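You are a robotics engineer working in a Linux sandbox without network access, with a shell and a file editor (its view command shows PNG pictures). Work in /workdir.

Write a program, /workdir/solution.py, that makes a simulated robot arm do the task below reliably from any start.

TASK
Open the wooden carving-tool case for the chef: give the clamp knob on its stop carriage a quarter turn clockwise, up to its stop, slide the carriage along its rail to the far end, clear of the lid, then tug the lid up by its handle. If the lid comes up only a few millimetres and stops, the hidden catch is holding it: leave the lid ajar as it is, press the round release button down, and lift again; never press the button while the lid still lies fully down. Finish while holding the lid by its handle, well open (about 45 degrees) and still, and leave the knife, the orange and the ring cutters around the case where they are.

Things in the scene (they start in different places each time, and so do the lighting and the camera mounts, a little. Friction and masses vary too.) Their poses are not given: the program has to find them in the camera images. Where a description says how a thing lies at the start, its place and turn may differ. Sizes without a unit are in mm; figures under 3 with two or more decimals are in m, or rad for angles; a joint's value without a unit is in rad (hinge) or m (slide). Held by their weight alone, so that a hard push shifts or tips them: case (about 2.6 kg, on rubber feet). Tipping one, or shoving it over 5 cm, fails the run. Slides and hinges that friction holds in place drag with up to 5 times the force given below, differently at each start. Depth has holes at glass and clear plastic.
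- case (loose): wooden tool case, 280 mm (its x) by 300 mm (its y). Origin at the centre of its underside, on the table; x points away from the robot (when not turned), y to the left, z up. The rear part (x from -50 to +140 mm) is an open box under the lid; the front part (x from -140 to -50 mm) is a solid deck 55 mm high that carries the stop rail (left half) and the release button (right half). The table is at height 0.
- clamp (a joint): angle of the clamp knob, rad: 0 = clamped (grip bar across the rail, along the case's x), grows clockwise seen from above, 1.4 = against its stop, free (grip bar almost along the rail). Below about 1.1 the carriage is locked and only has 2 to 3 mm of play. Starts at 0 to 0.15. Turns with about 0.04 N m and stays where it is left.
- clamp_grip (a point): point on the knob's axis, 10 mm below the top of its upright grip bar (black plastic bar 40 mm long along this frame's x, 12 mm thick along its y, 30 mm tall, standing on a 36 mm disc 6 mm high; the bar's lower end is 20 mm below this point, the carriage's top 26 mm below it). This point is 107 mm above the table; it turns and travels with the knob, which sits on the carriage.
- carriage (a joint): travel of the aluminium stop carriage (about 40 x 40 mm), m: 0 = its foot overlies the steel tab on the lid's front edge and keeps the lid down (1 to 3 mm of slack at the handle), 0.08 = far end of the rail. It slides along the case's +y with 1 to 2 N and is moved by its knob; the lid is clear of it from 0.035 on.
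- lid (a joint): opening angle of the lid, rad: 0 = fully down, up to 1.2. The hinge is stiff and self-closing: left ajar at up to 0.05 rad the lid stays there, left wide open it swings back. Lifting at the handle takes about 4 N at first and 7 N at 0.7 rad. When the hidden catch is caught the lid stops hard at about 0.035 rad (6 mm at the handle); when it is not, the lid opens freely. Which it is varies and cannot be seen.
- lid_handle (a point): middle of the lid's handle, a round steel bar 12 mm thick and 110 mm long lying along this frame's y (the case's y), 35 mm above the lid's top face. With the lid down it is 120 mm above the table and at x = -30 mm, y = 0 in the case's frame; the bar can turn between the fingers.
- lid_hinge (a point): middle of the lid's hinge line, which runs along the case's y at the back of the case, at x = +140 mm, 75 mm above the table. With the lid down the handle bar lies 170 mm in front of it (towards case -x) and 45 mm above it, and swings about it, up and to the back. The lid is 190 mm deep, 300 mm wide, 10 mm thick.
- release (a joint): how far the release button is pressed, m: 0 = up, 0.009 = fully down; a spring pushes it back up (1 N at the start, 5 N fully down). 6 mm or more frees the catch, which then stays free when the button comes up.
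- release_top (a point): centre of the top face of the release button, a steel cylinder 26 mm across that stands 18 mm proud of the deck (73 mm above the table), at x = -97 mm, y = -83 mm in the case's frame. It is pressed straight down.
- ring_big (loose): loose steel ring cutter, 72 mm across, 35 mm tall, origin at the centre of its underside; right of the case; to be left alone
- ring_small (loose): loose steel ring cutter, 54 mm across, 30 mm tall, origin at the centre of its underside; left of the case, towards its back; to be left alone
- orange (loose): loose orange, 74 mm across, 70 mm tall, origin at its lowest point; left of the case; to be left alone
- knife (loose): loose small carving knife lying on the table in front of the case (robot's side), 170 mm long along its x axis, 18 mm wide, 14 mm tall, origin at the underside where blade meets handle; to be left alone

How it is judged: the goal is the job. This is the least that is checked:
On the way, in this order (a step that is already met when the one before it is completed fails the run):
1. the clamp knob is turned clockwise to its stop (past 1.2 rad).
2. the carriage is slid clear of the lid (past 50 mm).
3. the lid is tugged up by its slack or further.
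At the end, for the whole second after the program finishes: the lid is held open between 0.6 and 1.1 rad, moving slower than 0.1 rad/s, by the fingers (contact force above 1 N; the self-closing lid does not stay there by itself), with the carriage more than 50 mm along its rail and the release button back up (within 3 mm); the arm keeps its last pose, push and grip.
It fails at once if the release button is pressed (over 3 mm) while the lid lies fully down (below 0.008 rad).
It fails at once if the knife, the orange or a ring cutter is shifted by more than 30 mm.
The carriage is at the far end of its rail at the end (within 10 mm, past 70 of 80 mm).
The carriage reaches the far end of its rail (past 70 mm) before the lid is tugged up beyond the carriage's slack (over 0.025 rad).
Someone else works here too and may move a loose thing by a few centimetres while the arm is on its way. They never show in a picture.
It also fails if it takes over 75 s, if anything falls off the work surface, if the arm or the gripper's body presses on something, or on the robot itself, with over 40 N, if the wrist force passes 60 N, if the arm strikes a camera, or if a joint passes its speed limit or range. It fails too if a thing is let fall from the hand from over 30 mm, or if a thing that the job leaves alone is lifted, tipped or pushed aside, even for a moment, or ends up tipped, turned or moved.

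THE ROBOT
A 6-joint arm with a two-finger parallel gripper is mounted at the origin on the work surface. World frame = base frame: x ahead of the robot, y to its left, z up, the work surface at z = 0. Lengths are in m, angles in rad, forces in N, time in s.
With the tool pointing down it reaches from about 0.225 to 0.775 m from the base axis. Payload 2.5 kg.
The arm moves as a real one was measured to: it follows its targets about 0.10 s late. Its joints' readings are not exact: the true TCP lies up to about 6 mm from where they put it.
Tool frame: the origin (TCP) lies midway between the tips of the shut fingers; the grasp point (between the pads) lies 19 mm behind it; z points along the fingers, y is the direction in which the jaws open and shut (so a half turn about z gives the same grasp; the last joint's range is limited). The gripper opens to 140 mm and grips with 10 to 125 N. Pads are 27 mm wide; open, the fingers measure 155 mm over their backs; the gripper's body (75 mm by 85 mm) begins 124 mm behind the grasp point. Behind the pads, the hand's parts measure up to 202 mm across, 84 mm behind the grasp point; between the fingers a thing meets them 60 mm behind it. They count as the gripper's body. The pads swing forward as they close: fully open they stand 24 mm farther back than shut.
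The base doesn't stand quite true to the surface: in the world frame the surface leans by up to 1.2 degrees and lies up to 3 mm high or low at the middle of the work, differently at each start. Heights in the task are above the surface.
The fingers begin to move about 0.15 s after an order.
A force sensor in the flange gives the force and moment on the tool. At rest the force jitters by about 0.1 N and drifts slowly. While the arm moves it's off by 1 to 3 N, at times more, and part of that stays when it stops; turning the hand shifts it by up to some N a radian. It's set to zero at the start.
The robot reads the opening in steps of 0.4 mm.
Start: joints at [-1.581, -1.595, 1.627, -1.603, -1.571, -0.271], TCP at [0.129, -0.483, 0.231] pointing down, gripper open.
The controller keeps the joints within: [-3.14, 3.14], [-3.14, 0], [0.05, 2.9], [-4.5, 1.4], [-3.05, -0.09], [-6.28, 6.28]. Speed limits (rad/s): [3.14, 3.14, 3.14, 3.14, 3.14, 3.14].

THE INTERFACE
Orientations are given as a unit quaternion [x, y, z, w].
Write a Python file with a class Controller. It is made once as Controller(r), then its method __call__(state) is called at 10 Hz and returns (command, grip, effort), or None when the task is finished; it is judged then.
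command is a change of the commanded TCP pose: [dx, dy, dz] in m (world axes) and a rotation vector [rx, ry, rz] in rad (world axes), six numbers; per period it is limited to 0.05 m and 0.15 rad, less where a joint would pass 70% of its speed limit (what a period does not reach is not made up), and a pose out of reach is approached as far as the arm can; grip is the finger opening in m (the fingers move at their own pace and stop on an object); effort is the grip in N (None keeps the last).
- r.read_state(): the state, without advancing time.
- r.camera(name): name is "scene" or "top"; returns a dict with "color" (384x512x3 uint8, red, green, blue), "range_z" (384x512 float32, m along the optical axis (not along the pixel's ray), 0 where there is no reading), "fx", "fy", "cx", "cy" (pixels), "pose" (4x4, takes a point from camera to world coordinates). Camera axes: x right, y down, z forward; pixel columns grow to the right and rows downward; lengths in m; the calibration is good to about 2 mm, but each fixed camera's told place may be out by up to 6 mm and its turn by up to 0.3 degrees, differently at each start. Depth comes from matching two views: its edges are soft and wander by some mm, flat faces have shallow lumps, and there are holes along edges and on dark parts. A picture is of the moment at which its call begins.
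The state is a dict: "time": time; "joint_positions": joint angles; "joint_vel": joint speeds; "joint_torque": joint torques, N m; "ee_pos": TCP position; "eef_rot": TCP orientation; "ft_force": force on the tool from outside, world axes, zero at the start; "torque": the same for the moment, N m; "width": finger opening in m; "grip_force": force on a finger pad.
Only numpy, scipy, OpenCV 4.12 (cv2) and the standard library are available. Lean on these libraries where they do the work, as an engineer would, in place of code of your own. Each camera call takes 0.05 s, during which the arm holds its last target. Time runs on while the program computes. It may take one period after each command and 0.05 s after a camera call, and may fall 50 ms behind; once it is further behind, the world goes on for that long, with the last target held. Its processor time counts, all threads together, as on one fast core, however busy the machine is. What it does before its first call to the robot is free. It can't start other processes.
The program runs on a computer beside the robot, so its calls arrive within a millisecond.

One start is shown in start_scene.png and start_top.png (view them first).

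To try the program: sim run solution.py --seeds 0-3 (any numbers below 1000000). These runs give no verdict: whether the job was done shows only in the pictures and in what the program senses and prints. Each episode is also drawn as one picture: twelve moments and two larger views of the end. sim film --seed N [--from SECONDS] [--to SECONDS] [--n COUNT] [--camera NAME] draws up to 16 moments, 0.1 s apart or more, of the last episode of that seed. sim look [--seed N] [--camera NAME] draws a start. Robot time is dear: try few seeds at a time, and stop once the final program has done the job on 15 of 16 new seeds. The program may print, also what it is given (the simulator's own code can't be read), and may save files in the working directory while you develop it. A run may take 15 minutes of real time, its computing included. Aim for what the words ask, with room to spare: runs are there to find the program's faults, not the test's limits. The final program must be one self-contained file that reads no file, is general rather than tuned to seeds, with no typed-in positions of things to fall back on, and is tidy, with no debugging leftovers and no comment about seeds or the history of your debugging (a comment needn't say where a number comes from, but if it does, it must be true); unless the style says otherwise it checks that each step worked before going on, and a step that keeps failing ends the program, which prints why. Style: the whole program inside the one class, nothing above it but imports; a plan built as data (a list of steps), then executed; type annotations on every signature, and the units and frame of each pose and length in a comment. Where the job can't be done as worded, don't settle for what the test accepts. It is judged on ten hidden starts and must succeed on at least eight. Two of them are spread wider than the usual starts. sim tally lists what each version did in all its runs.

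View /workdir/start_scene.png

View /workdir/start_top.png

```bash
cd /workdir; ls -la; sim --help; sim run --help; sim look --help; sim film --help; nproc; python3 -c "import matplotlib; print(matplotlib.__version__)"
```

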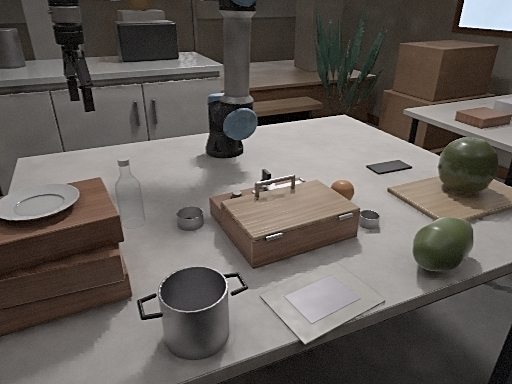

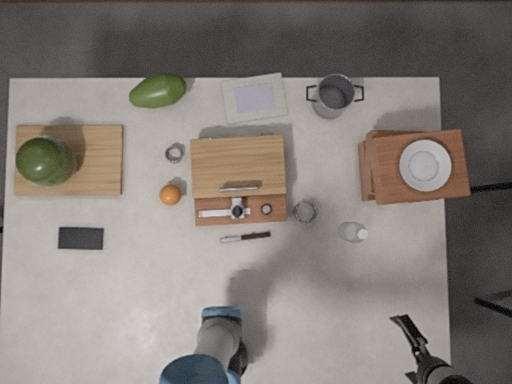

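```text
total 556
drwxr-xr-x  3 agent agent   4096 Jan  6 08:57 .
drwxr-xr-x 23 root  root    4096 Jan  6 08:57 ..
drwxr-xr-x  2 agent agent   4096 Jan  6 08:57 pics
-rw-r--r--  1 agent agent 291410 Jan  1  1970 start_scene.png
-rw-r--r--  1 agent agent 261323 Jan  1  1970 start_top.png
usage: sim [-h] {run,look,film,tally} ...

positional arguments:
  {run,look,film,tally}

options:
  -h, --help            show this help message and exit
usage: sim run [-h] [--seeds SEEDS] [--film] program

positional arguments:
  program

options:
  -h, --help     show this help message and exit
  --seeds SEEDS
  --film
usage: sim look [-h] [--seed SEED] [--camera CAMERA]

options:
  -h, --help       show this help message and exit
  --seed SEED
  --camera CAMERA
usage: sim film [-h] [--seed SEED] [--from START] [--to STOP] [--n N]
                [--camera CAMERA]

options:
  -h, --help       show this help message and exit
  --seed SEED
  --from START
  --to STOP
  --n N
  --camera CAMERA
4
Traceback (most recent call last):
  File "<string>", line 1, in <module>
    import matplotlib; print(matplotlib.__version__)
    ^^^^^^^^^^^^^^^^^
ModuleNotFoundError: No module named 'matplotlib'
```

```bash
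cd /workdir; mkdir -p data; cat > grab.py <<'E'
import numpy as np, pickle, os, time
class Controller:
    def __init__(self, r): self.r=r
    def __call__(self, s):
        d={'state':s}
        for n in ('scene','top'):
            d[n]=[self.r.camera(n) for _ in range(3)]
        k=len(os.listdir('/workdir/data'))
        pickle.dump(d,open(f'/workdir/data/g{k}_{os.getpid()}.pkl','wb'))
        print(k,s)
        for n in ('scene','top'):
            c=d[n][0]; print(n,c['fx'],c['fy'],c['cx'],c['cy'],np.round(c['pose'],3))
        return None
E
time sim run grab.py --seeds 0-7; ls data pics
```

```text
seed 0: ran (1.6 s)
  peaks (forces smoothed over 0.04 s; joint_speed as a share of its limit): {'wrist_N': 0.02, 'joint_speed': 0.0}
  printed:
    0 {'time': 0.0, 'joint_positions': array([-1.581312, -1.5945  ,  1.627212, -1.6035  , -1.5708  , -0.27132 ]), 'joint_vel': array([ 1.44561074e-03, -7.37331527e-04, -2.41671083e-03, -1.38486752e-03,
           -2.24490375e-03,  2.22865381e-05]), 'joint_torque': array([-1.36323451e-01, -2.19667865e+01, -2.37504507e+01, -2.70981525e+00,
           -1.20776719e-02,  1.29425208e-02]), 'ee_pos': array([ 0.12892587, -0.48309673,  0.23119296]), 'eef_rot': array([ 7.93050365e-01, -6.09156071e-01, -3.96950105e-06, -2.22487049e-06]), 'ft_force': array([0., 0., 0.]), 'torque': array([-6.57360591e-05, -9.24927352e-04,  5.59498174e-04]), 'grip_force': 0.0, 'width': 0.13986}
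    scene 388.5988117127417 388.5988117127417 255.78721819549952 191.53635263471782 [[ 0.412  0.425 -0.806  1.373]
     [ 0.911 -0.178  0.372 -0.471]
     [ 0.014 -0.887 -0.461  0.572]
     [ 0.     0.     0.     1.   ]]
    top 366.6679879347578 366.6679879347578 255.57840021053065 188.5119891209256 [[-0.007 -0.998  0.064  0.477]
     [-1.     0.008  0.008 -0.11 ]
     [-0.009 -0.064 -0.998  1.237]
     [ 0.     0.     0.     1.   ]]
seed 1: ran (1.6 s)
  peaks (forces smoothed over 0.04 s; joint_speed as a share of its limit): {'wrist_N': 0.03, 'joint_speed': 0.0}
  printed:
    3 {'time': 0.0, 'joint_positions': array([-1.5813  , -1.5945  ,  1.6272  , -1.603512, -1.5708  , -0.271296]), 'joint_vel': array([-0.00036873,  0.00058073, -0.00244794,  0.00019794,  0.00278387,
            0.00223133]), 'joint_torque': array([  0.43786619, -22.54234523, -23.70246461,  -2.68149195,
             0.05460135,   0.03014795]), 'ee_pos': array([ 0.12893158, -0.48310359,  0.23120006]), 'eef_rot': array([ 7.93046710e-01, -6.09160829e-01,  3.24002862e-06,  7.36801622e-06]), 'ft_force': array([0., 0., 0.]), 'torque': array([0.01072043, 0.00714654, 0.00403958]), 'grip_force': 0.0, 'width': 0.13986}
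    scene 388.5988117127417 388.5988117127417 255.78721819549952 191.53635263471782 [[ 4.360e-01  3.800e-01 -8.160e-01  1.385e+00]
     [ 9.000e-01 -1.830e-01  3.950e-01 -4.860e-01]
     [ 1.000e-03 -9.060e-01 -4.220e-01  5.220e-01]
     [ 0.000e+00  0.000e+00  0.000e+00  1.000e+00]]
    top 366.6679879347578 366.6679879347578 255.57840021053065 188.5119891209256 [[-2.000e-02 -9.980e-01  5.800e-02  4.800e-01]
     [-1.000e+00  2.000e-02 -0.000e+00 -8.400e-02]
     [-1.000e-03 -5.800e-02 -9.980e-01  1.256e+00]
     [ 0.000e+00  0.000e+00  0.000e+00  1.000e+00]]
seed 2: ran (1.6 s)
  peaks (forces smoothed over 0.04 s; joint_speed as a share of its limit): {'wrist_N': 0.02, 'joint_speed': 0.0}
  printed:
    1 {'time': 0.0, 'joint_positions': array([-1.581288, -1.5945  ,  1.627212, -1.6035  , -1.570812, -0.271284]), 'joint_vel': array([-0.00048195, -0.0011037 ,  0.00201547,  0.00053551,  0.00152247,
           -0.00204195]), 'joint_torque': array([-2.67752728e-01, -2.19147051e+01, -2.37574688e+01, -2.71566821e+00,
           -1.63127193e-02, -2.34181857e-02]), 'ee_pos': array([ 0.12893334, -0.48309359,  0.23119296]), 'eef_rot': array([ 7.93046710e-01, -6.09160829e-01, -8.76593216e-06,  1.38009101e-06]), 'ft_force': array([0., 0., 0.]), 'torque': array([-0.00016457,  0.00155744,  0.00117446]), 'grip_force': 0.0, 'width': 0.13986}
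    scene 388.5988117127417 388.5988117127417 255.78721819549952 191.53635263471782 [[ 0.403  0.417 -0.815  1.391]
     [ 0.915 -0.19   0.355 -0.467]
     [-0.007 -0.889 -0.458  0.557]
     [ 0.     0.     0.     1.   ]]
    top 366.6679879347578 366.6679879347578 255.57840021053065 188.5119891209256 [[ 0.015 -0.997  0.073  0.466]
     [-1.    -0.015 -0.011 -0.086]
     [ 0.012 -0.073 -0.997  1.26 ]
     [ 0.     0.     0.     1.   ]]
seed 3: ran (1.6 s)
  peaks (forces smoothed over 0.04 s; joint_speed as a share of its limit): {'wrist_N': 0.02, 'joint_speed': 0.0}
  printed:
    1 {'time': 0.0, 'joint_positions': array([-1.5813  , -1.5945  ,  1.6272  , -1.6035  , -1.570788, -0.271296]), 'joint_vel': array([-0.00113505,  0.0015008 ,  0.00046919,  0.00119891, -0.00065507,
           -0.00118508]), 'joint_torque': array([-5.34750507e-01, -2.23040435e+01, -2.37423047e+01, -2.66390678e+00,
           -3.25262664e-02, -4.61639482e-03]), 'ee_pos': array([ 0.12893575, -0.48309951,  0.23119886]), 'eef_rot': array([ 7.93046710e-01, -6.09160829e-01,  4.43165139e-06, -1.03317626e-06]), 'ft_force': array([0., 0., 0.]), 'torque': array([-0.0084396 ,  0.00132187,  0.00643372]), 'grip_force': 0.0, 'width': 0.13986}
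    scene 388.5988117127417 388.5988117127417 255.78721819549952 191.53635263471782 [[ 0.41   0.436 -0.801  1.38 ]
     [ 0.912 -0.19   0.364 -0.478]
     [ 0.007 -0.88  -0.476  0.573]
     [ 0.     0.     0.     1.   ]]
    top 366.6679879347578 366.6679879347578 255.57840021053065 188.5119891209256 [[ 0.024 -0.998  0.059  0.459]
     [-1.    -0.023  0.016 -0.093]
     [-0.014 -0.06  -0.998  1.258]
     [ 0.     0.     0.     1.   ]]
seed 4: ran (1.6 s)
  peaks (forces smoothed over 0.04 s; joint_speed as a share of its limit): {'wrist_N': 0.02, 'joint_speed': 0.0}
  printed:
    5 {'time': 0.0, 'joint_positions': array([-1.5813  , -1.5945  ,  1.6272  , -1.603488, -1.5708  , -0.271296]), 'joint_vel': array([-6.45454379e-05,  8.49604193e-04, -1.00715294e-03, -1.25741363e-03,
           -1.13110309e-03,  4.95610163e-04]), 'joint_torque': array([ 3.54937141e-01, -2.26996960e+01, -2.37224494e+01, -2.66977867e+00,
           -1.65716135e-02, -1.76752227e-02]), 'ee_pos': array([ 0.12893167, -0.48309534,  0.23119766]), 'eef_rot': array([ 7.93046710e-01, -6.09160829e-01, -3.96954109e-06, -2.22479904e-06]), 'ft_force': array([0., 0., 0.]), 'torque': array([ 0.00149712, -0.00280011,  0.01310315]), 'grip_force': 0.0, 'width': 0.13986}
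    scene 388.5988117127417 388.5988117127417 255.78721819549952 191.53635263471782 [[ 0.407  0.387 -0.827  1.396]
     [ 0.913 -0.19   0.36  -0.447]
     [-0.018 -0.902 -0.431  0.555]
     [ 0.     0.     0.     1.   ]]
    top 366.6679879347578 366.6679879347578 255.57840021053065 188.5119891209256 [[ 0.012 -0.998  0.066  0.475]
     [-1.    -0.011  0.012 -0.095]
     [-0.012 -0.066 -0.998  1.263]
     [ 0.     0.     0.     1.   ]]
seed 5: ran (1.6 s)
  peaks (forces smoothed over 0.04 s; joint_speed as a share of its limit): {'wrist_N': 0.02, 'joint_speed': 0.0}
  printed:
    4 {'time': 0.0, 'joint_positions': array([-1.581288, -1.5945  ,  1.6272  , -1.603512, -1.570788, -0.27132 ]), 'joint_vel': array([ 0.00083649,  0.00295986, -0.00125478, -0.00271458,  0.00047458,
           -0.00019452]), 'joint_torque': array([-2.35316214e-01, -2.18569070e+01, -2.38040533e+01, -2.69421150e+00,
           -4.64501920e-02,  1.50509661e-02]), 'ee_pos': array([ 0.1289415 , -0.48310209,  0.23120006]), 'eef_rot': array([ 7.93057675e-01, -6.09146554e-01,  8.03641367e-06,  3.76327958e-06]), 'ft_force': array([0., 0., 0.]), 'torque': array([-0.01261035, -0.0044352 , -0.00107584]), 'grip_force': 0.0, 'width': 0.13986}
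    scene 388.5988117127417 388.5988117127417 255.78721819549952 191.53635263471782 [[ 0.415  0.416 -0.809  1.38 ]
     [ 0.909 -0.157  0.386 -0.487]
     [ 0.034 -0.896 -0.443  0.552]
     [ 0.     0.     0.     1.   ]]
    top 366.6679879347578 366.6679879347578 255.57840021053065 188.5119891209256 [[-1.600e-02 -9.980e-01  5.900e-02  4.700e-01]
     [-1.000e+00  1.600e-02 -1.000e-03 -9.500e-02]
     [ 1.000e-03 -5.900e-02 -9.980e-01  1.246e+00]
     [ 0.000e+00  0.000e+00  0.000e+00  1.000e+00]]
seed 6: ran (1.6 s)
  peaks (forces smoothed over 0.04 s; joint_speed as a share of its limit): {'wrist_N': 0.02, 'joint_speed': 0.0}
  printed:
    7 {'time': 0.0, 'joint_positions': array([-1.581312, -1.594512,  1.6272  , -1.6035  , -1.570812, -0.271284]), 'joint_vel': array([-0.00139387,  0.00236415,  0.00035889, -0.00137765, -0.00021567,
            0.00052225]), 'joint_torque': array([ 2.85607429e-01, -2.24015680e+01, -2.37329774e+01, -2.65233269e+00,
            4.80370417e-02,  1.44767220e-02]), 'ee_pos': array([ 0.12892171, -0.48310015,  0.23120464]), 'eef_rot': array([ 7.93039400e-01, -6.09170346e-01, -1.55637901e-06,  1.09728011e-05]), 'ft_force': array([0., 0., 0.]), 'torque': array([ 0.00155973, -0.00843905,  0.00581903]), 'grip_force': 0.0, 'width': 0.13986}
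    scene 388.5988117127417 388.5988117127417 255.78721819549952 191.53635263471782 [[ 0.425  0.402 -0.811  1.383]
     [ 0.905 -0.188  0.381 -0.473]
     [ 0.    -0.896 -0.444  0.555]
     [ 0.     0.     0.     1.   ]]
    top 366.6679879347578 366.6679879347578 255.57840021053065 188.5119891209256 [[ 1.300e-02 -9.990e-01  3.400e-02  5.140e-01]
     [-1.000e+00 -1.300e-02  2.000e-03 -1.040e-01]
     [-1.000e-03 -3.400e-02 -9.990e-01  1.252e+00]
     [ 0.000e+00  0.000e+00  0.000e+00  1.000e+00]]
seed 7: ran (1.6 s)
  peaks (forces smoothed over 0.04 s; joint_speed as a share of its limit): {'wrist_N': 0.02, 'joint_speed': 0.0}
  printed:
    6 {'time': 0.0, 'joint_positions': array([-1.5813  , -1.594488,  1.6272  , -1.603524, -1.5708  , -0.271308]), 'joint_vel': array([-0.00148592,  0.00014802, -0.00079818,  0.0010677 ,  0.00172631,
           -0.00146787]), 'joint_torque': array([ -0.44280009, -21.79971312, -23.79125314,  -2.64678897,
            -0.05192731,  -0.04497639]), 'ee_pos': array([ 0.12893153, -0.48310853,  0.23119548]), 'eef_rot': array([ 7.93050365e-01, -6.09156071e-01,  3.23998441e-06,  7.36803566e-06]), 'ft_force': array([0., 0., 0.]), 'torque': array([ 0.00994478, -0.00346633, -0.00918206]), 'grip_force': 0.0, 'width': 0.13986}
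    scene 388.5988117127417 388.5988117127417 255.78721819549952 191.53635263471782 [[ 0.435  0.396 -0.809  1.362]
     [ 0.9   -0.198  0.387 -0.491]
     [-0.007 -0.897 -0.443  0.537]
     [ 0.     0.     0.     1.   ]]
    top 366.6679879347578 366.6679879347578 255.57840021053065 188.5119891209256 [[ 0.03  -0.996  0.086  0.445]
     [-0.999 -0.027  0.033 -0.115]
     [-0.03  -0.087 -0.996  1.24 ]
     [ 0.     0.     0.     1.   ]]
8 run
data:
g0_867.pkl
g1_871.pkl
g1_874.pkl
g3_869.pkl
g4_1990.pkl
g5_1988.pkl
g6_1997.pkl
g7_1994.pkl

pics:

real	0m11.982s
user	0m0.029s
sys	0m0.004s
```

```bash
cd /workdir; cat > v.py <<'E'
import pickle,glob,numpy as np,cv2
fs=sorted(glob.glob('data/g*.pkl'))
D=[pickle.load(open(f,'rb')) for f in fs]
def cloud(c):
    z=c['range_z'];v,u=np.mgrid[:384,:512]
    p=np.stack([(u-c['cx'])/c['fx']*z,(v-c['cy'])/c['fy']*z,z],-1)
    return p@c['pose'][:3,:3].T+c['pose'][:3,3]
if __name__=='__main__':
  for n in('top','scene'):
    ims=[d[n][0]['color'][...,::-1] for d in D]
    cv2.imwrite(f'all_{n}.png',np.vstack([np.hstack(ims[i:i+4]) for i in(0,4)]))
  rows=[]
  for d in D[:2]:
    row=[]
    for n,(x0,y0) in(('top',(160,100)),('scene',(200,130))):
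        c=d[n][0];P=cloud(c)
        h=cv2.applyColorMap(np.clip((P[...,2]+.01)/.15*255,0,255).astype('u1'),cv2.COLORMAP_TURBO);h[c['range_z']==0]=0
        for im in(c['color'][...,::-1],h):
            row.append(cv2.resize(im[y0:y0+160,x0:x0+170],None,fx=3,fy=3,interpolation=cv2.INTER_NEAREST))
    rows.append(np.hstack(row))
  cv2.imwrite('z.png',np.vstack(rows))
E
python3 v.py
```

View /workdir/all_top.png

View /workdir/all_scene.png

View /workdir/z.png

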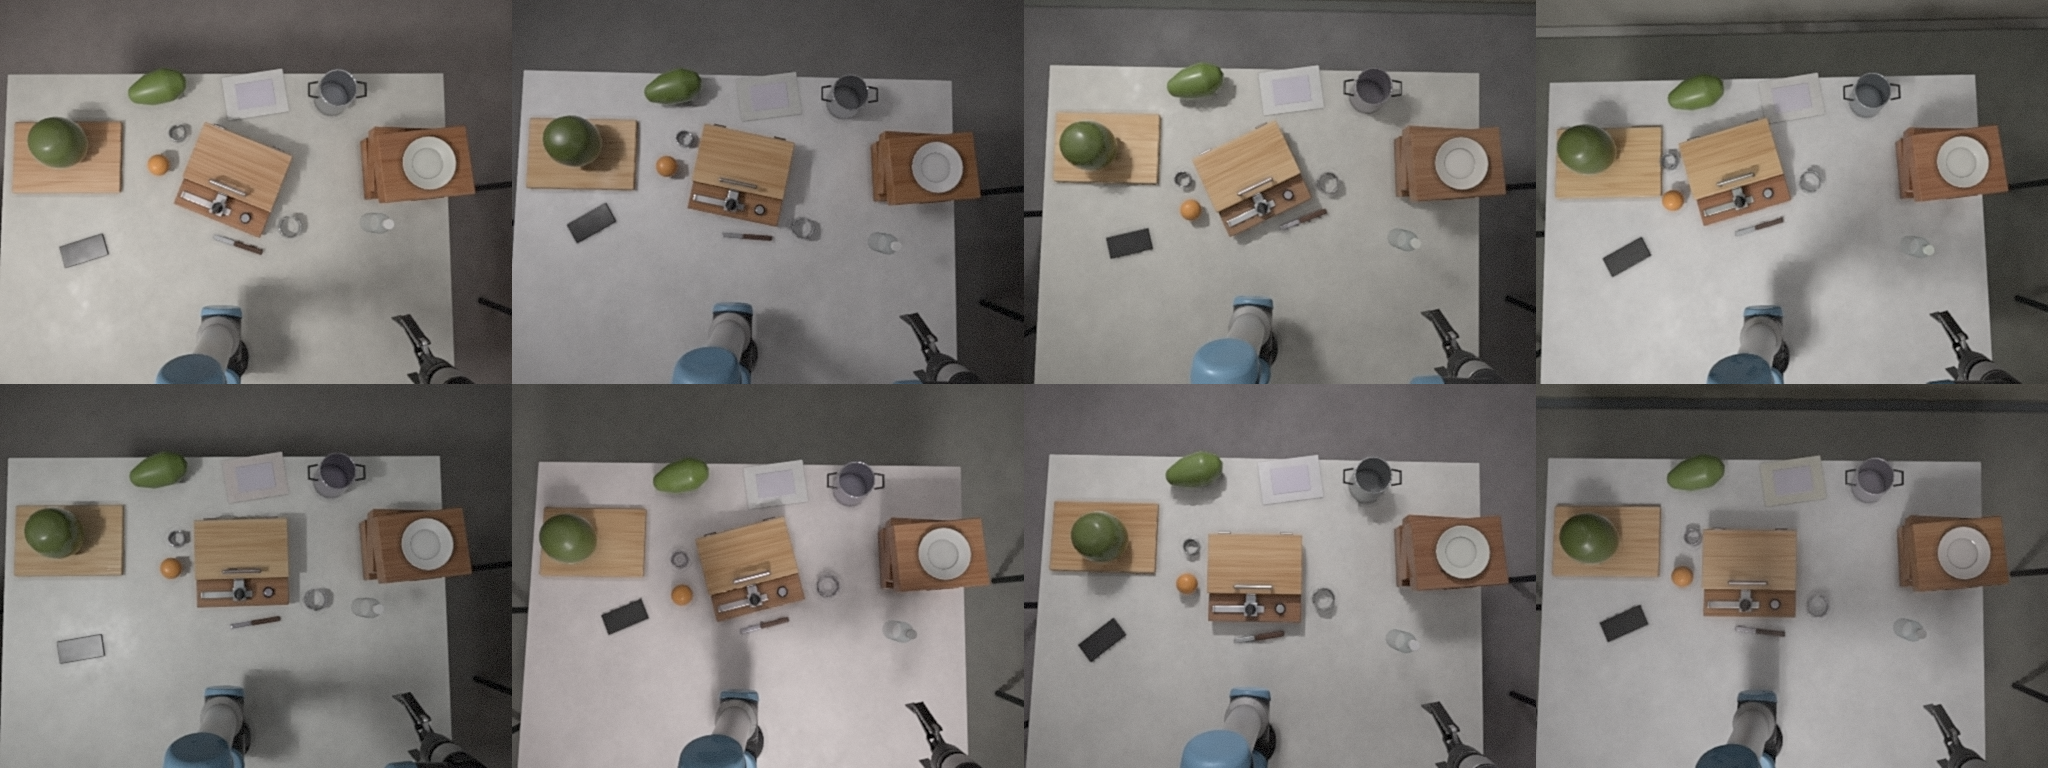

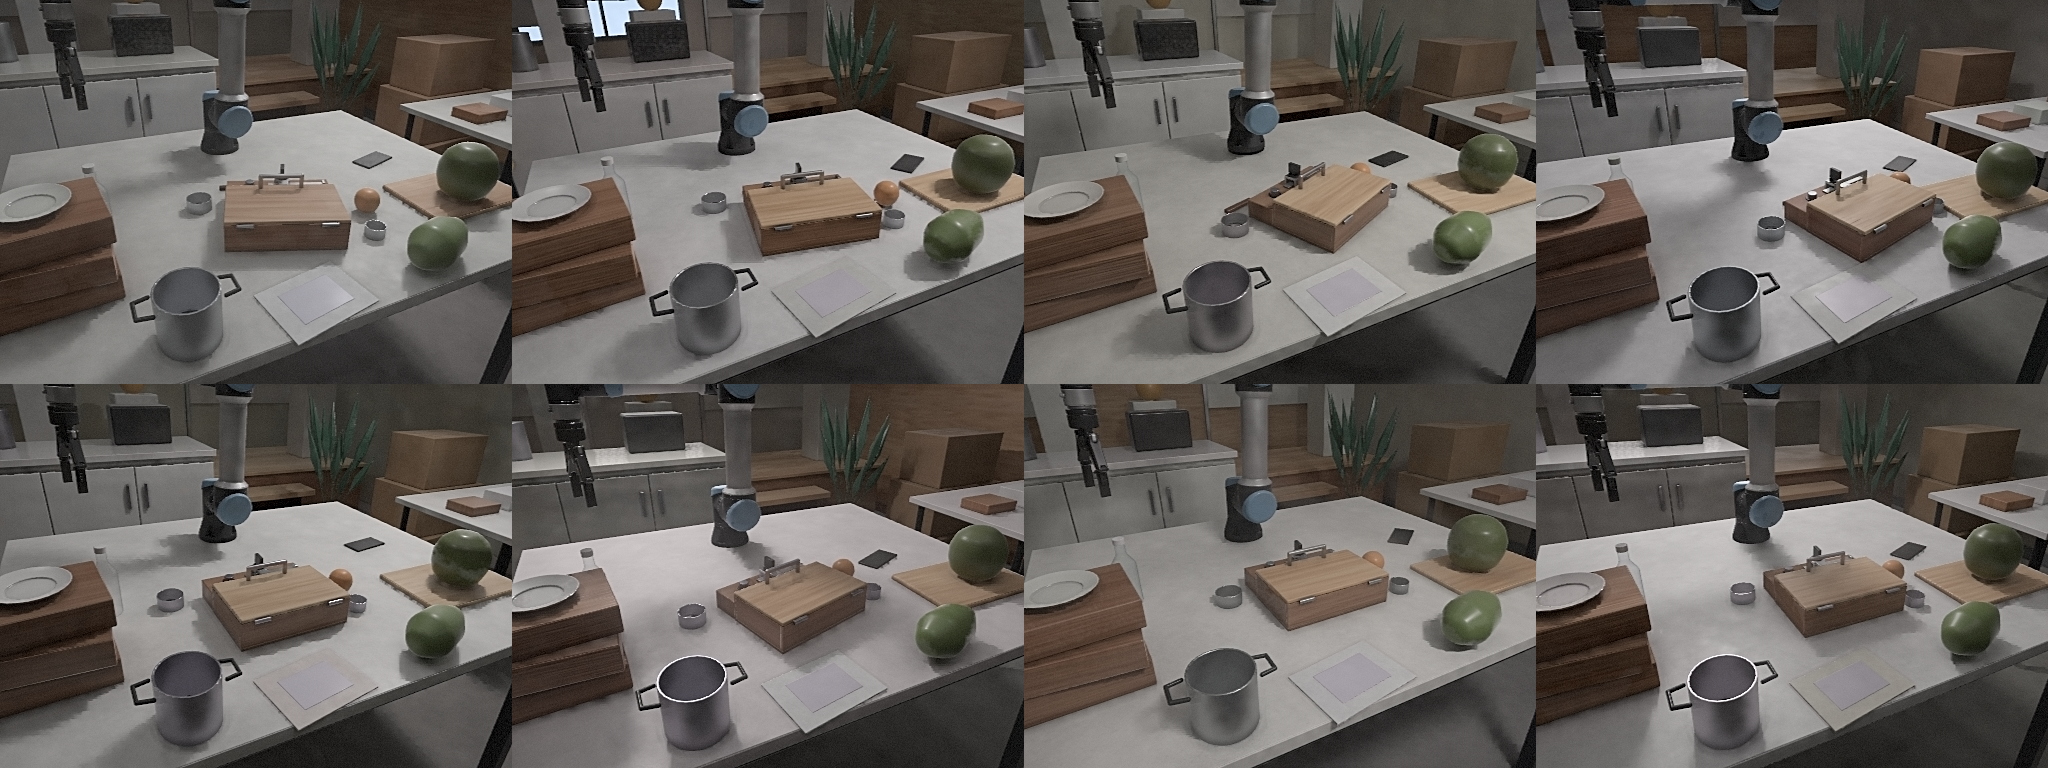

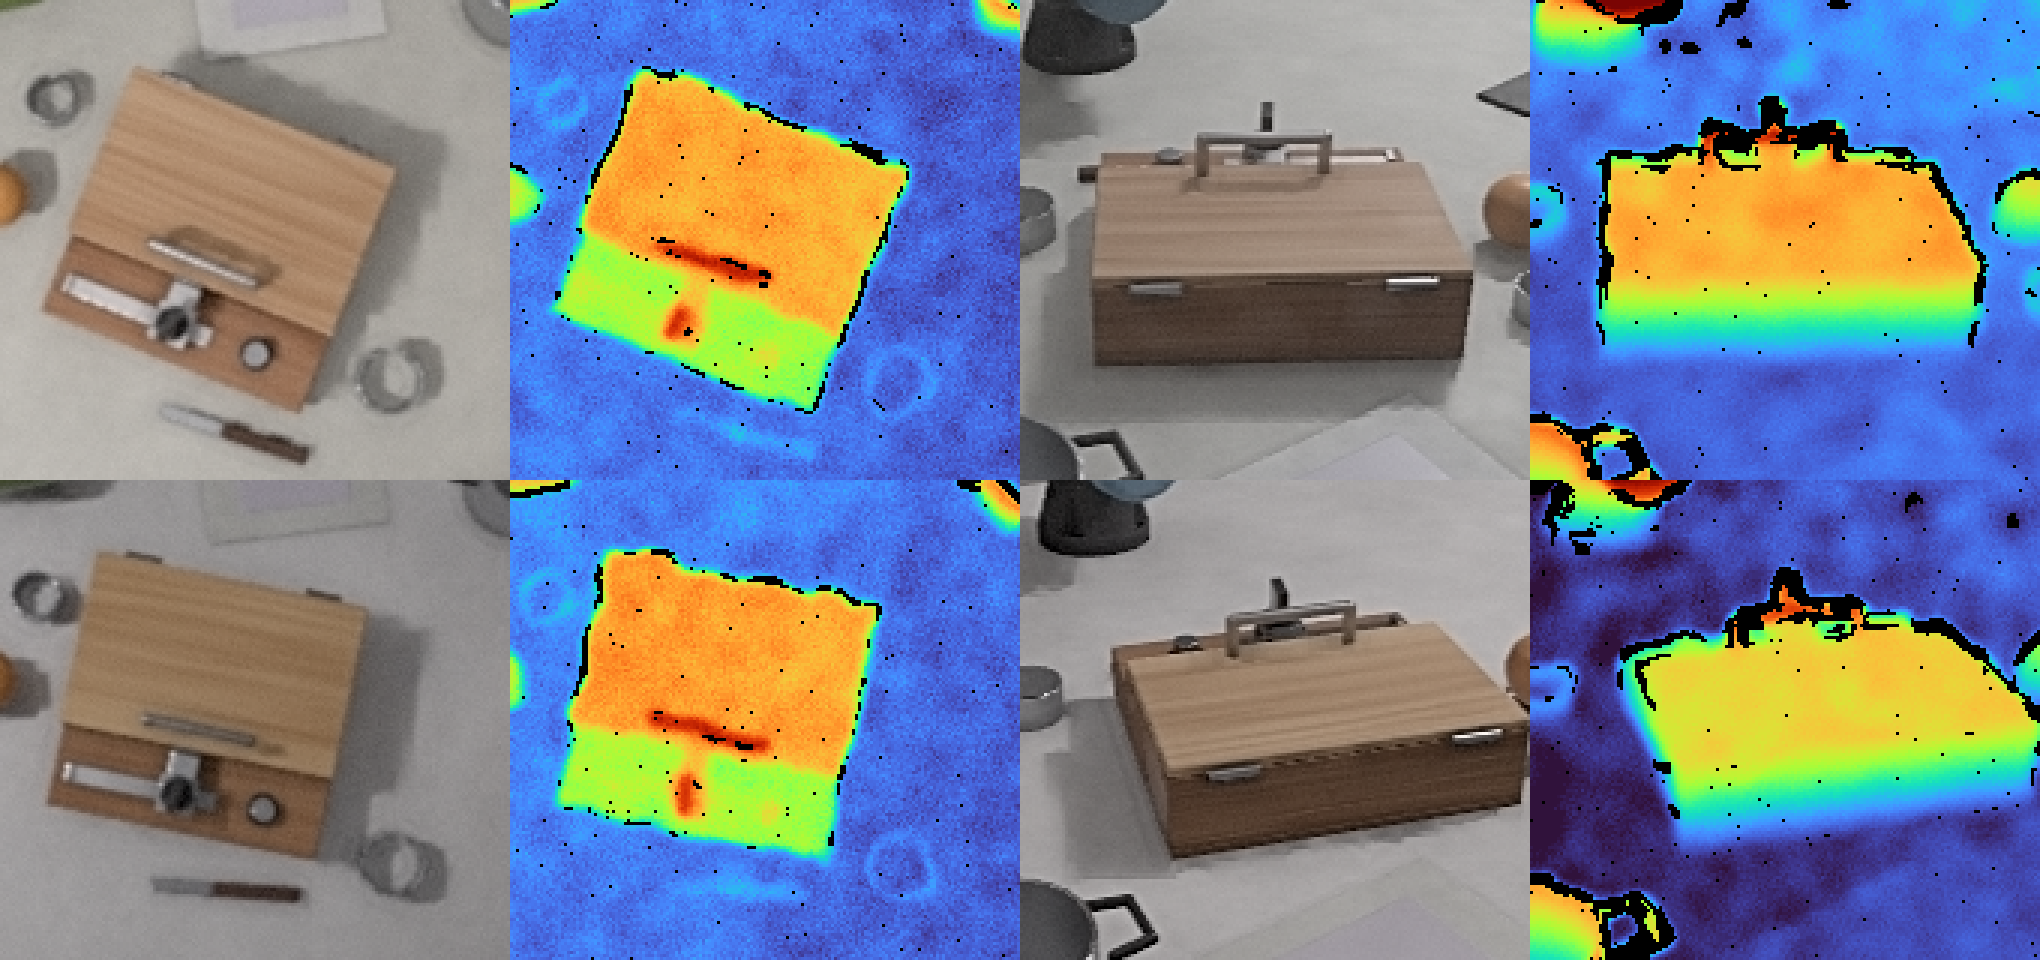

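```bash
cd /workdir; cat > p1.py <<'E'
from v import *
import time
from scipy.optimize import least_squares
def plane(P,ok):
    m=ok&(abs(P[...,2])<.03)&(P[...,0]>.2)&(P[...,0]<.85)&(abs(P[...,1])<.45)
    p=P[m][::7];A=np.c_[p[:,:2],np.ones(len(p))];k=np.ones(len(p),bool)
    for t in(.012,.007,.005,.005):
        c=np.linalg.lstsq(A[k],p[k,2],rcond=None)[0];k=abs(A@c-p[:,2])<t
    return c,np.std((A@c-p[:,2])[k])
for d in D:
  for n in('top','scene'):
    c=d[n][0];P=cloud(c);ok=c['range_z']>0
    pl,s=plane(P,ok);H=P[...,2]-P[...,:2]@pl[:2]-pl[2]
    m=(ok&(abs(H-.085)<.012)&(abs(P[...,1])<.25)&(P[...,0]>.3)&(P[...,0]<.8))
    print(n,np.round(np.degrees(pl[:2]),2),round(1e3*(pl@[.5,0,1]),1),round(s*1e3,1),'lid',np.median(H[m]).round(4),P[m].mean(0).round(3), 'frame noise',np.std((d[n][1]['range_z']-c['range_z'])[m&(d[n][1]['range_z']>0)]).round(4))
rows=[]
for n,(x0,y0) in(('top',(150,110)),('scene',(180,130))):
  row=[]
  for d in D[:4]:
    im=d[n][0]['color'].astype('f4');w=(im[...,0]-im[...,2])/(im.sum(-1)+10)
    row.append(cv2.resize(np.clip(w*600+60,0,255).astype('u1')[y0:y0+150,x0:x0+200],None,fx=2.5,fy=2.5,interpolation=cv2.INTER_NEAREST))
  rows.append(np.hstack(row))
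cv2.imwrite('z.png',np.vstack(rows))
E
python3 p1.py
```

View /workdir/z.png

```text
top [0.03 0.73] 10.3 2.5 lid 0.0843 [ 0.618 -0.041  0.094] frame noise 0.004
scene [-0.21  0.97] 9.5 2.3 lid 0.0846 [ 0.626 -0.049  0.093] frame noise 0.0045
top [0.45 0.85] 11.2 2.5 lid 0.0841 [ 0.637 -0.018  0.096] frame noise 0.004
scene [0.28 1.21] -2.0 2.4 lid 0.0846 [ 0.644 -0.027  0.082] frame noise 0.0041
top [1.21 0.17] -1.8 2.5 lid 0.0844 [0.597 0.036 0.085] frame noise 0.004
scene [1.25 0.23] -7.1 2.3 lid 0.0845 [0.614 0.02  0.08 ] frame noise 0.0051
top [-0.96  0.28] 1.0 2.5 lid 0.0846 [0.645 0.106 0.083] frame noise 0.0042
scene [-0.72  0.2 ] -5.4 2.3 lid 0.0847 [0.668 0.08  0.077] frame noise 0.0048
top [0.05 1.01] -10.6 2.4 lid 0.0846 [ 0.614 -0.05   0.073] frame noise 0.0039
scene [-0.18  0.95] 2.0 2.3 lid 0.0844 [ 0.63  -0.072  0.084] frame noise 0.0051
top [-0.82 -0.17] 4.9 2.5 lid 0.084 [ 0.604 -0.011  0.087] frame noise 0.0039
scene [-0.75 -0.1 ] 9.2 2.3 lid 0.0839 [ 0.627 -0.029  0.091] frame noise 0.0053
top [0.71 0.91] -2.0 2.5 lid 0.0849 [0.567 0.005 0.084] frame noise 0.0038
scene [0.43 1.03] 6.6 2.2 lid 0.0838 [ 0.587 -0.006  0.09 ] frame noise 0.0063
top [-0.76 -0.05] 2.2 2.5 lid 0.0845 [0.593 0.035 0.085] frame noise 0.0041
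scene [-0.63  0.26] 4.5 2.3 lid 0.0839 [0.611 0.021 0.087] frame noise 0.005
```

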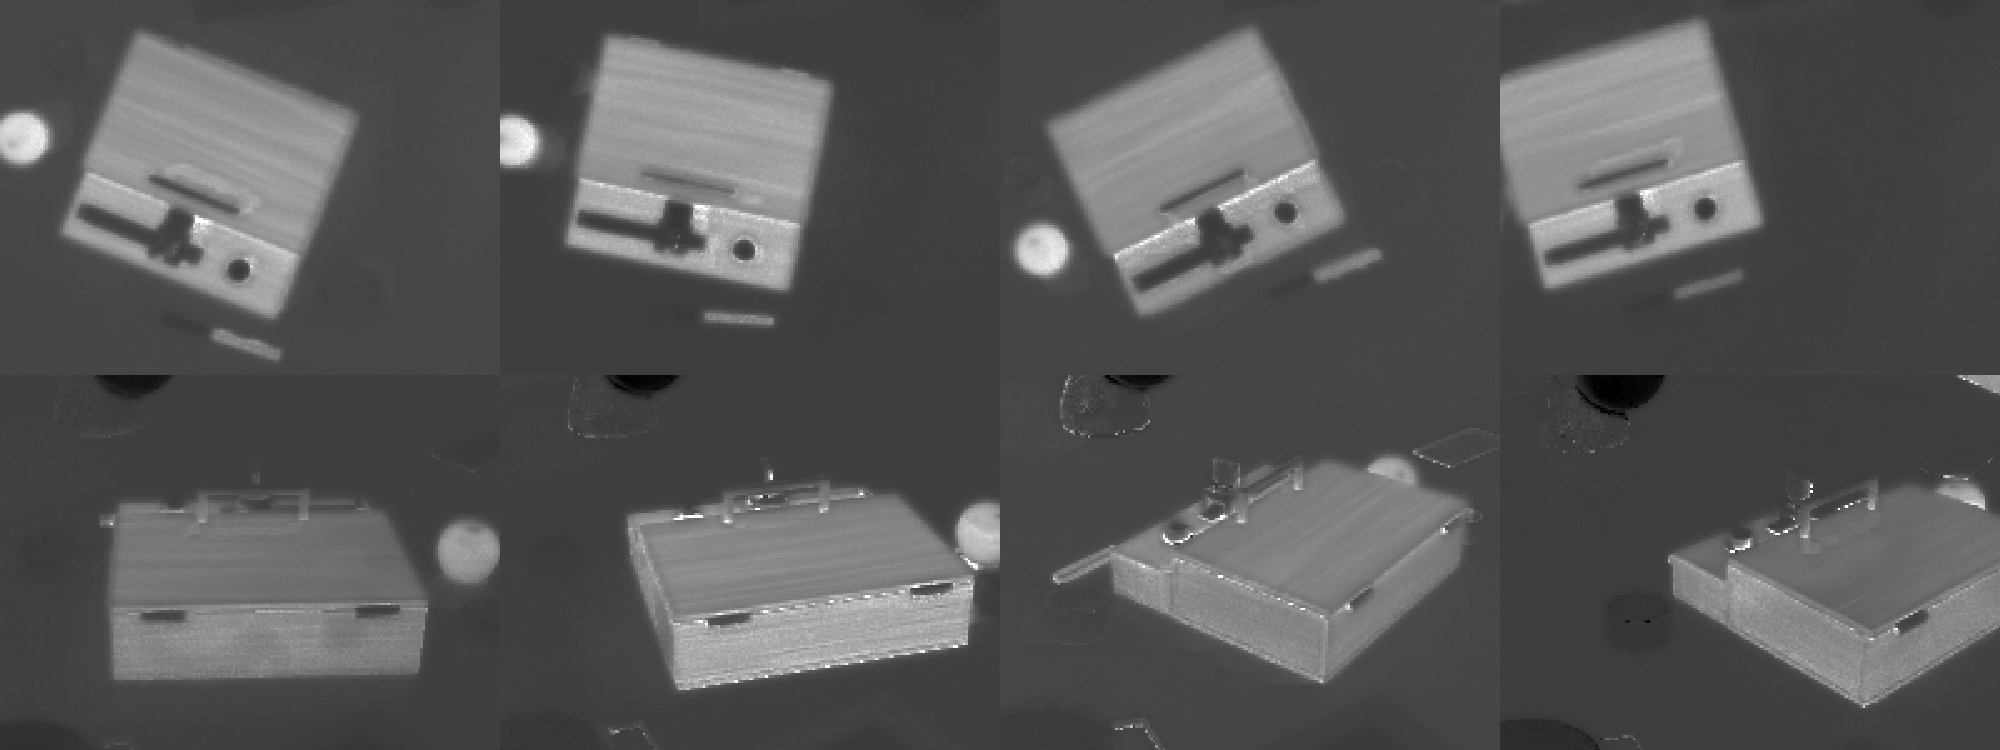

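```bash
cd /workdir; cat > p2.py <<'E'
from v import *
import time
from scipy.optimize import least_squares
from scipy.ndimage import map_coordinates
from scipy.spatial.transform import Rotation as R
def plane(P,ok):
    m=ok&(abs(P[...,2])<.03)&(P[...,0]>.2)&(P[...,0]<.85)&(abs(P[...,1])<.45)
    p=P[m][::7];A=np.c_[p[:,:2],np.ones(len(p))];k=np.ones(len(p),bool)
    for t in(.012,.007,.005,.005):
        c=np.linalg.lstsq(A[k],p[k,2],rcond=None)[0];k=abs(A@c-p[:,2])<t
    return c
def level(c):
    pl=plane(cloud(c),c['range_z']>0)
    n=np.array([-pl[0],-pl[1],1]);n/=np.linalg.norm(n)
    T=np.eye(4);T[:3,:3]=R.align_vectors([n],[[0,0,1]])[0].as_matrix();T[2,3]=pl[2]
    return T
def wood(c):
    im=c['color'].astype('f4');return (im[...,0]-im[...,2])/(im.sum(-1)+10)
def M(p):
    T=np.eye(4);T[:3,:3]=R.from_rotvec([0,0,p[2]]).as_matrix();T[:2,3]=p[:2]
    if len(p)>3:T[2,3]=p[3]
    return T
def ap(T,p):return p@T[:3,:3].T+T[:3,3]
def proj(c,p):
    q=ap(np.linalg.inv(c['pose']),p);return q[...,:2]/q[...,2:]*[c['fx'],c['fy']]+[c['cx'],c['cy']]
def coarse(c):
    P=cloud(c);w=wood(c);ok=(c['range_z']>0)&(w>.07)&(abs(P[...,:2]).max(-1)<1)
    lid=P[ok&(abs(P[...,2]-.085)<.01)][:,:2];deck=P[ok&(abs(P[...,2]-.055)<.008)][:,:2]
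    g=np.zeros((400,400),'u1');ij=((lid+1)/.005).astype(int);g[ij[:,1],ij[:,0]]=1
    g=cv2.morphologyEx(cv2.morphologyEx(g,cv2.MORPH_CLOSE,np.ones((3,3))),cv2.MORPH_OPEN,np.ones((5,5)))
    best=None
    for k in cv2.findContours(g,cv2.RETR_EXTERNAL,cv2.CHAIN_APPROX_SIMPLE)[0]:
        ctr,(a,b),ang=cv2.minAreaRect(k)
        if a>b:a,b,ang=b,a,ang+90
        e=abs(a*.005-.19)+abs(b*.005-.3)
        if best is None or e<best[0]:best=(e,(np.array(ctr)+.5)*.005-1,np.radians(ang))
    e,ctr,yaw=best
    u=np.array([np.cos(yaw),np.sin(yaw)])
    if u@ctr<0:yaw+=np.pi;u=-u
    return np.r_[ctr-.045*u,(yaw+np.pi)%(2*np.pi)-np.pi],e
BOX=[np.array([[x,y,z] for x in xs for y in(-.15,.15) for z in(0.002,h)]) for xs,h in(((-.05,.14),.085),((-.14,-.05),.055))]
def edges(c,p,rng):
    w=wood(c);T=M(p);px=[proj(c,ap(T,b)).astype('f4') for b in BOX]
    hs=[cv2.convexHull(q,returnPoints=False)[:,0] for q in px];X=[];N=[]
    for i,(b,q,h) in enumerate(zip(BOX,px,hs)):
        for a,e in zip(h,np.roll(h,-1)):
            d=q[e]-q[a];L=np.linalg.norm(d)
            if L<8:continue
            n=np.array([d[1],-d[0]])/L;n*=np.sign(n@(q[a]-q.mean(0)))
            for t in np.linspace(3/L,1-3/L,int(L/2)):
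                x=b[a]+t*(b[e]-b[a]);u=proj(c,ap(T,x))
                if cv2.pointPolygonTest(px[1-i][hs[1-i]],tuple(map(float,u+2*n)),False)<0:X.append(x);N.append(n)
    X=np.array(X);N=np.array(N);U=proj(c,ap(T,X));s=np.arange(-rng,rng+.01,.25)
    S=U[:,None]+s[None,:,None]*N[:,None];pr=map_coordinates(w,[S[...,1],S[...,0]],order=1)
    ins=pr[:,:4].mean(1);out=pr[:,-4:].mean(1);ok=(ins>.08)&(out<.05)
    off=((pr>(ins+out)[:,None]/2).mean(1)*2-1)*rng
    return X[ok],N[ok],(U+off[:,None]*N)[ok],ok.mean()
def fit(c,p):
    for rng in(7,4,4):
        X,N,U,f=edges(c,p,rng)
        r=least_squares(lambda p:((proj(c,ap(M(p),X))-U)*N).sum(1),p,loss='cauchy',f_scale=.5);p=r.x
    return p,f,np.median(r.fun),np.median(abs(r.fun))
np.set_printoptions(precision=4,suppress=True,linewidth=200)
tiles=[]
for d in D:
  for n in('top','scene'):
    res=[]
    for c in d[n]:
        c=dict(c);L=level(c);c['pose']=np.linalg.inv(L)@c['pose']
        t=time.time();p0,e=coarse(c);p,*q=fit(c,p0);res.append(p);t=time.time()-t
    p4,*q4=fit(c,np.r_[p,0])
    print(n,p0,round(e,3),p,np.std(res,0),np.array(q),'|',p4,np.array(q4),round(t,2))
    if n=='top':
        gx,gy=np.mgrid[.0:-.16:-.0005,.16:-.16:-.001]; gx,gy=np.mgrid[.0:-.16:-.00066,.16:-.16:-.00066]
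        u=proj(c,ap(M(p),np.stack([gx,gy,gx*0+.095],-1))).astype('f4')
        im=cv2.remap(np.mean([k['color'] for k in d[n]],0).astype('u1')[...,::-1].copy(),u[...,0],u[...,1],cv2.INTER_CUBIC)
        cv2.drawMarker(im,(int(.16/.00066),int(.097/.00066)),(0,0,255),markerSize=8);tiles.append(im)
        P=ap(np.linalg.inv(M(p)),cloud(c));m=(P[...,0]<-.065)&(P[...,0]>-.14)&(abs(P[...,1])<.15)&(P[...,2]>.095)&(P[...,2]<.13)
        print('   knob',P[m].mean(0),m.sum())
cv2.imwrite('z.png',np.vstack([np.hstack(tiles[i:i+4]) for i in(0,4)]))
E
python3 p2.py
```

View /workdir/z.png

```text
top [ 0.5801 -0.0229 -0.4049] 0.006 [ 0.5814 -0.0272 -0.3848] [0.     0.     0.0002] [0.9945 0.089  0.126 ] | [ 0.5815 -0.0271 -0.385  -0.0015] [ 0.9945 -0.0482  0.1047] 0.05
   knob [-0.1017  0.0112  0.1038] 58
scene [ 0.5629 -0.0216 -0.3805] 0.031 [ 0.571  -0.0256 -0.3778] [0.0002 0.0001 0.0011] [0.7026 0.1119 0.1369] | [ 0.5705 -0.0254 -0.3778 -0.0004] [0.7026 0.1061 0.1277] 0.05
top [ 0.6005 -0.0096 -0.1799] 0.016 [ 0.5972 -0.0114 -0.1935] [0.     0.     0.0002] [0.983  0.1736 0.3085] | [ 0.5973 -0.0104 -0.1927 -0.0123] [0.9829 0.084  0.1364] 0.06
   knob [-0.1004  0.0118  0.1024] 53
scene [ 0.5801 -0.0058 -0.1651] 0.03 [ 0.5881 -0.0069 -0.1997] [0.0001 0.0001 0.0003] [0.9255 0.1317 0.3469] | [ 0.5844 -0.0044 -0.1961 -0.003 ] [0.8984 0.1058 0.1374] 0.06
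top [0.56   0.0189 0.475 ] 0.003 [0.5606 0.0148 0.4688] [0.     0.0001 0.0001] [ 0.9829 -0.1144  0.1372] | [0.5605 0.0144 0.4682 0.0032] [0.9829 0.106  0.1503] 0.05
   knob [-0.0952  0.0154  0.1045] 88
scene [0.5528 0.0239 0.4636] 0.038 [0.5596 0.02   0.4656] [0.0001 0.0001 0.0001] [0.7692 0.1133 0.1269] | [ 0.5566  0.0222  0.4655 -0.0024] [ 0.7624 -0.0946  0.126 ] 0.05
top [0.6045 0.0991 0.2386] 0.011 [0.609  0.0983 0.2683] [0.     0.     0.0003] [1.     0.3072 0.3227] | [ 0.6101  0.0999  0.27   -0.0102] [0.9884 0.0648 0.1524] 0.06
   knob [-0.1022  0.0132  0.103 ] 62
scene [0.6119 0.0971 0.2663] 0.024 [0.6104 0.0919 0.2673] [0.0003 0.0001 0.0008] [ 0.6032 -0.0702  0.1335] | [ 0.6062  0.0953  0.2666 -0.0037] [ 0.6085 -0.0766  0.135 ] 0.05
top [ 0.5748 -0.0484  0.0196] 0.001 [ 0.5746 -0.0512  0.0146] [0.0001 0.0001 0.0002] [ 0.9829 -0.1595  0.1624] | [ 0.5743 -0.0515  0.0142  0.0083] [ 0.983  -0.037   0.1517] 0.05
   knob [-0.0972  0.0126  0.1057] 48
scene [ 0.565 -0.055  0.   ] 0.03 [ 0.5742 -0.0542  0.0249] [0.0002 0.0001 0.0003] [0.7173 0.1465 0.1812] | [ 0.5672 -0.0506  0.0205 -0.0057] [0.7435 0.0621 0.1324] 0.06
top [ 0.5634 -0.0238  0.2684] 0.011 [ 0.5661 -0.0217  0.2644] [0.     0.0001 0.0002] [1.     0.3411 0.3472] | [ 0.5666 -0.0211  0.2661 -0.0104] [ 1.     -0.0472  0.1451] 0.06
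   knob [-0.0997  0.0117  0.1035] 58
scene [ 0.5633 -0.0174  0.264 ] 0.036 [ 0.5667 -0.0237  0.2722] [0.0001 0.0001 0.0003] [0.6702 0.1133 0.1537] | [ 0.561  -0.0203  0.2707 -0.0048] [ 0.6702 -0.0845  0.1171] 0.05
top [0.5275 0.0075 0.    ] 0.01 [0.5274 0.0038 0.0151] [0.     0.     0.0003] [0.9831 0.1082 0.134 ] | [ 0.5275  0.0041  0.0155 -0.0022] [0.983  0.0889 0.1311] 0.05
   knob [-0.0989  0.0104  0.1051] 75
scene [0.5225 0.01   0.    ] 0.025 [0.5307 0.0077 0.013 ] [0.0003 0.0001 0.0009] [0.7967 0.3315 0.3347] | [ 0.5224  0.0126  0.0111 -0.0061] [ 0.8297 -0.1056  0.1327] 0.06
top [0.5475 0.035  0.    ] 0.005 [ 0.5502  0.0336 -0.0003] [0.     0.     0.0004] [0.9943 0.1313 0.158 ] | [ 0.5503  0.0346 -0.0007 -0.0063] [0.9886 0.1025 0.1303] 0.05
   knob [-0.0983  0.0139  0.1057] 60
scene [ 0.5501  0.0385 -0.0227] 0.015 [ 0.5544  0.0357 -0.0069] [0.0001 0.     0.0008] [0.7403 0.1466 0.1487] | [ 0.5463  0.0402 -0.0063 -0.0065] [ 0.7697 -0.1124  0.1225] 0.05
```

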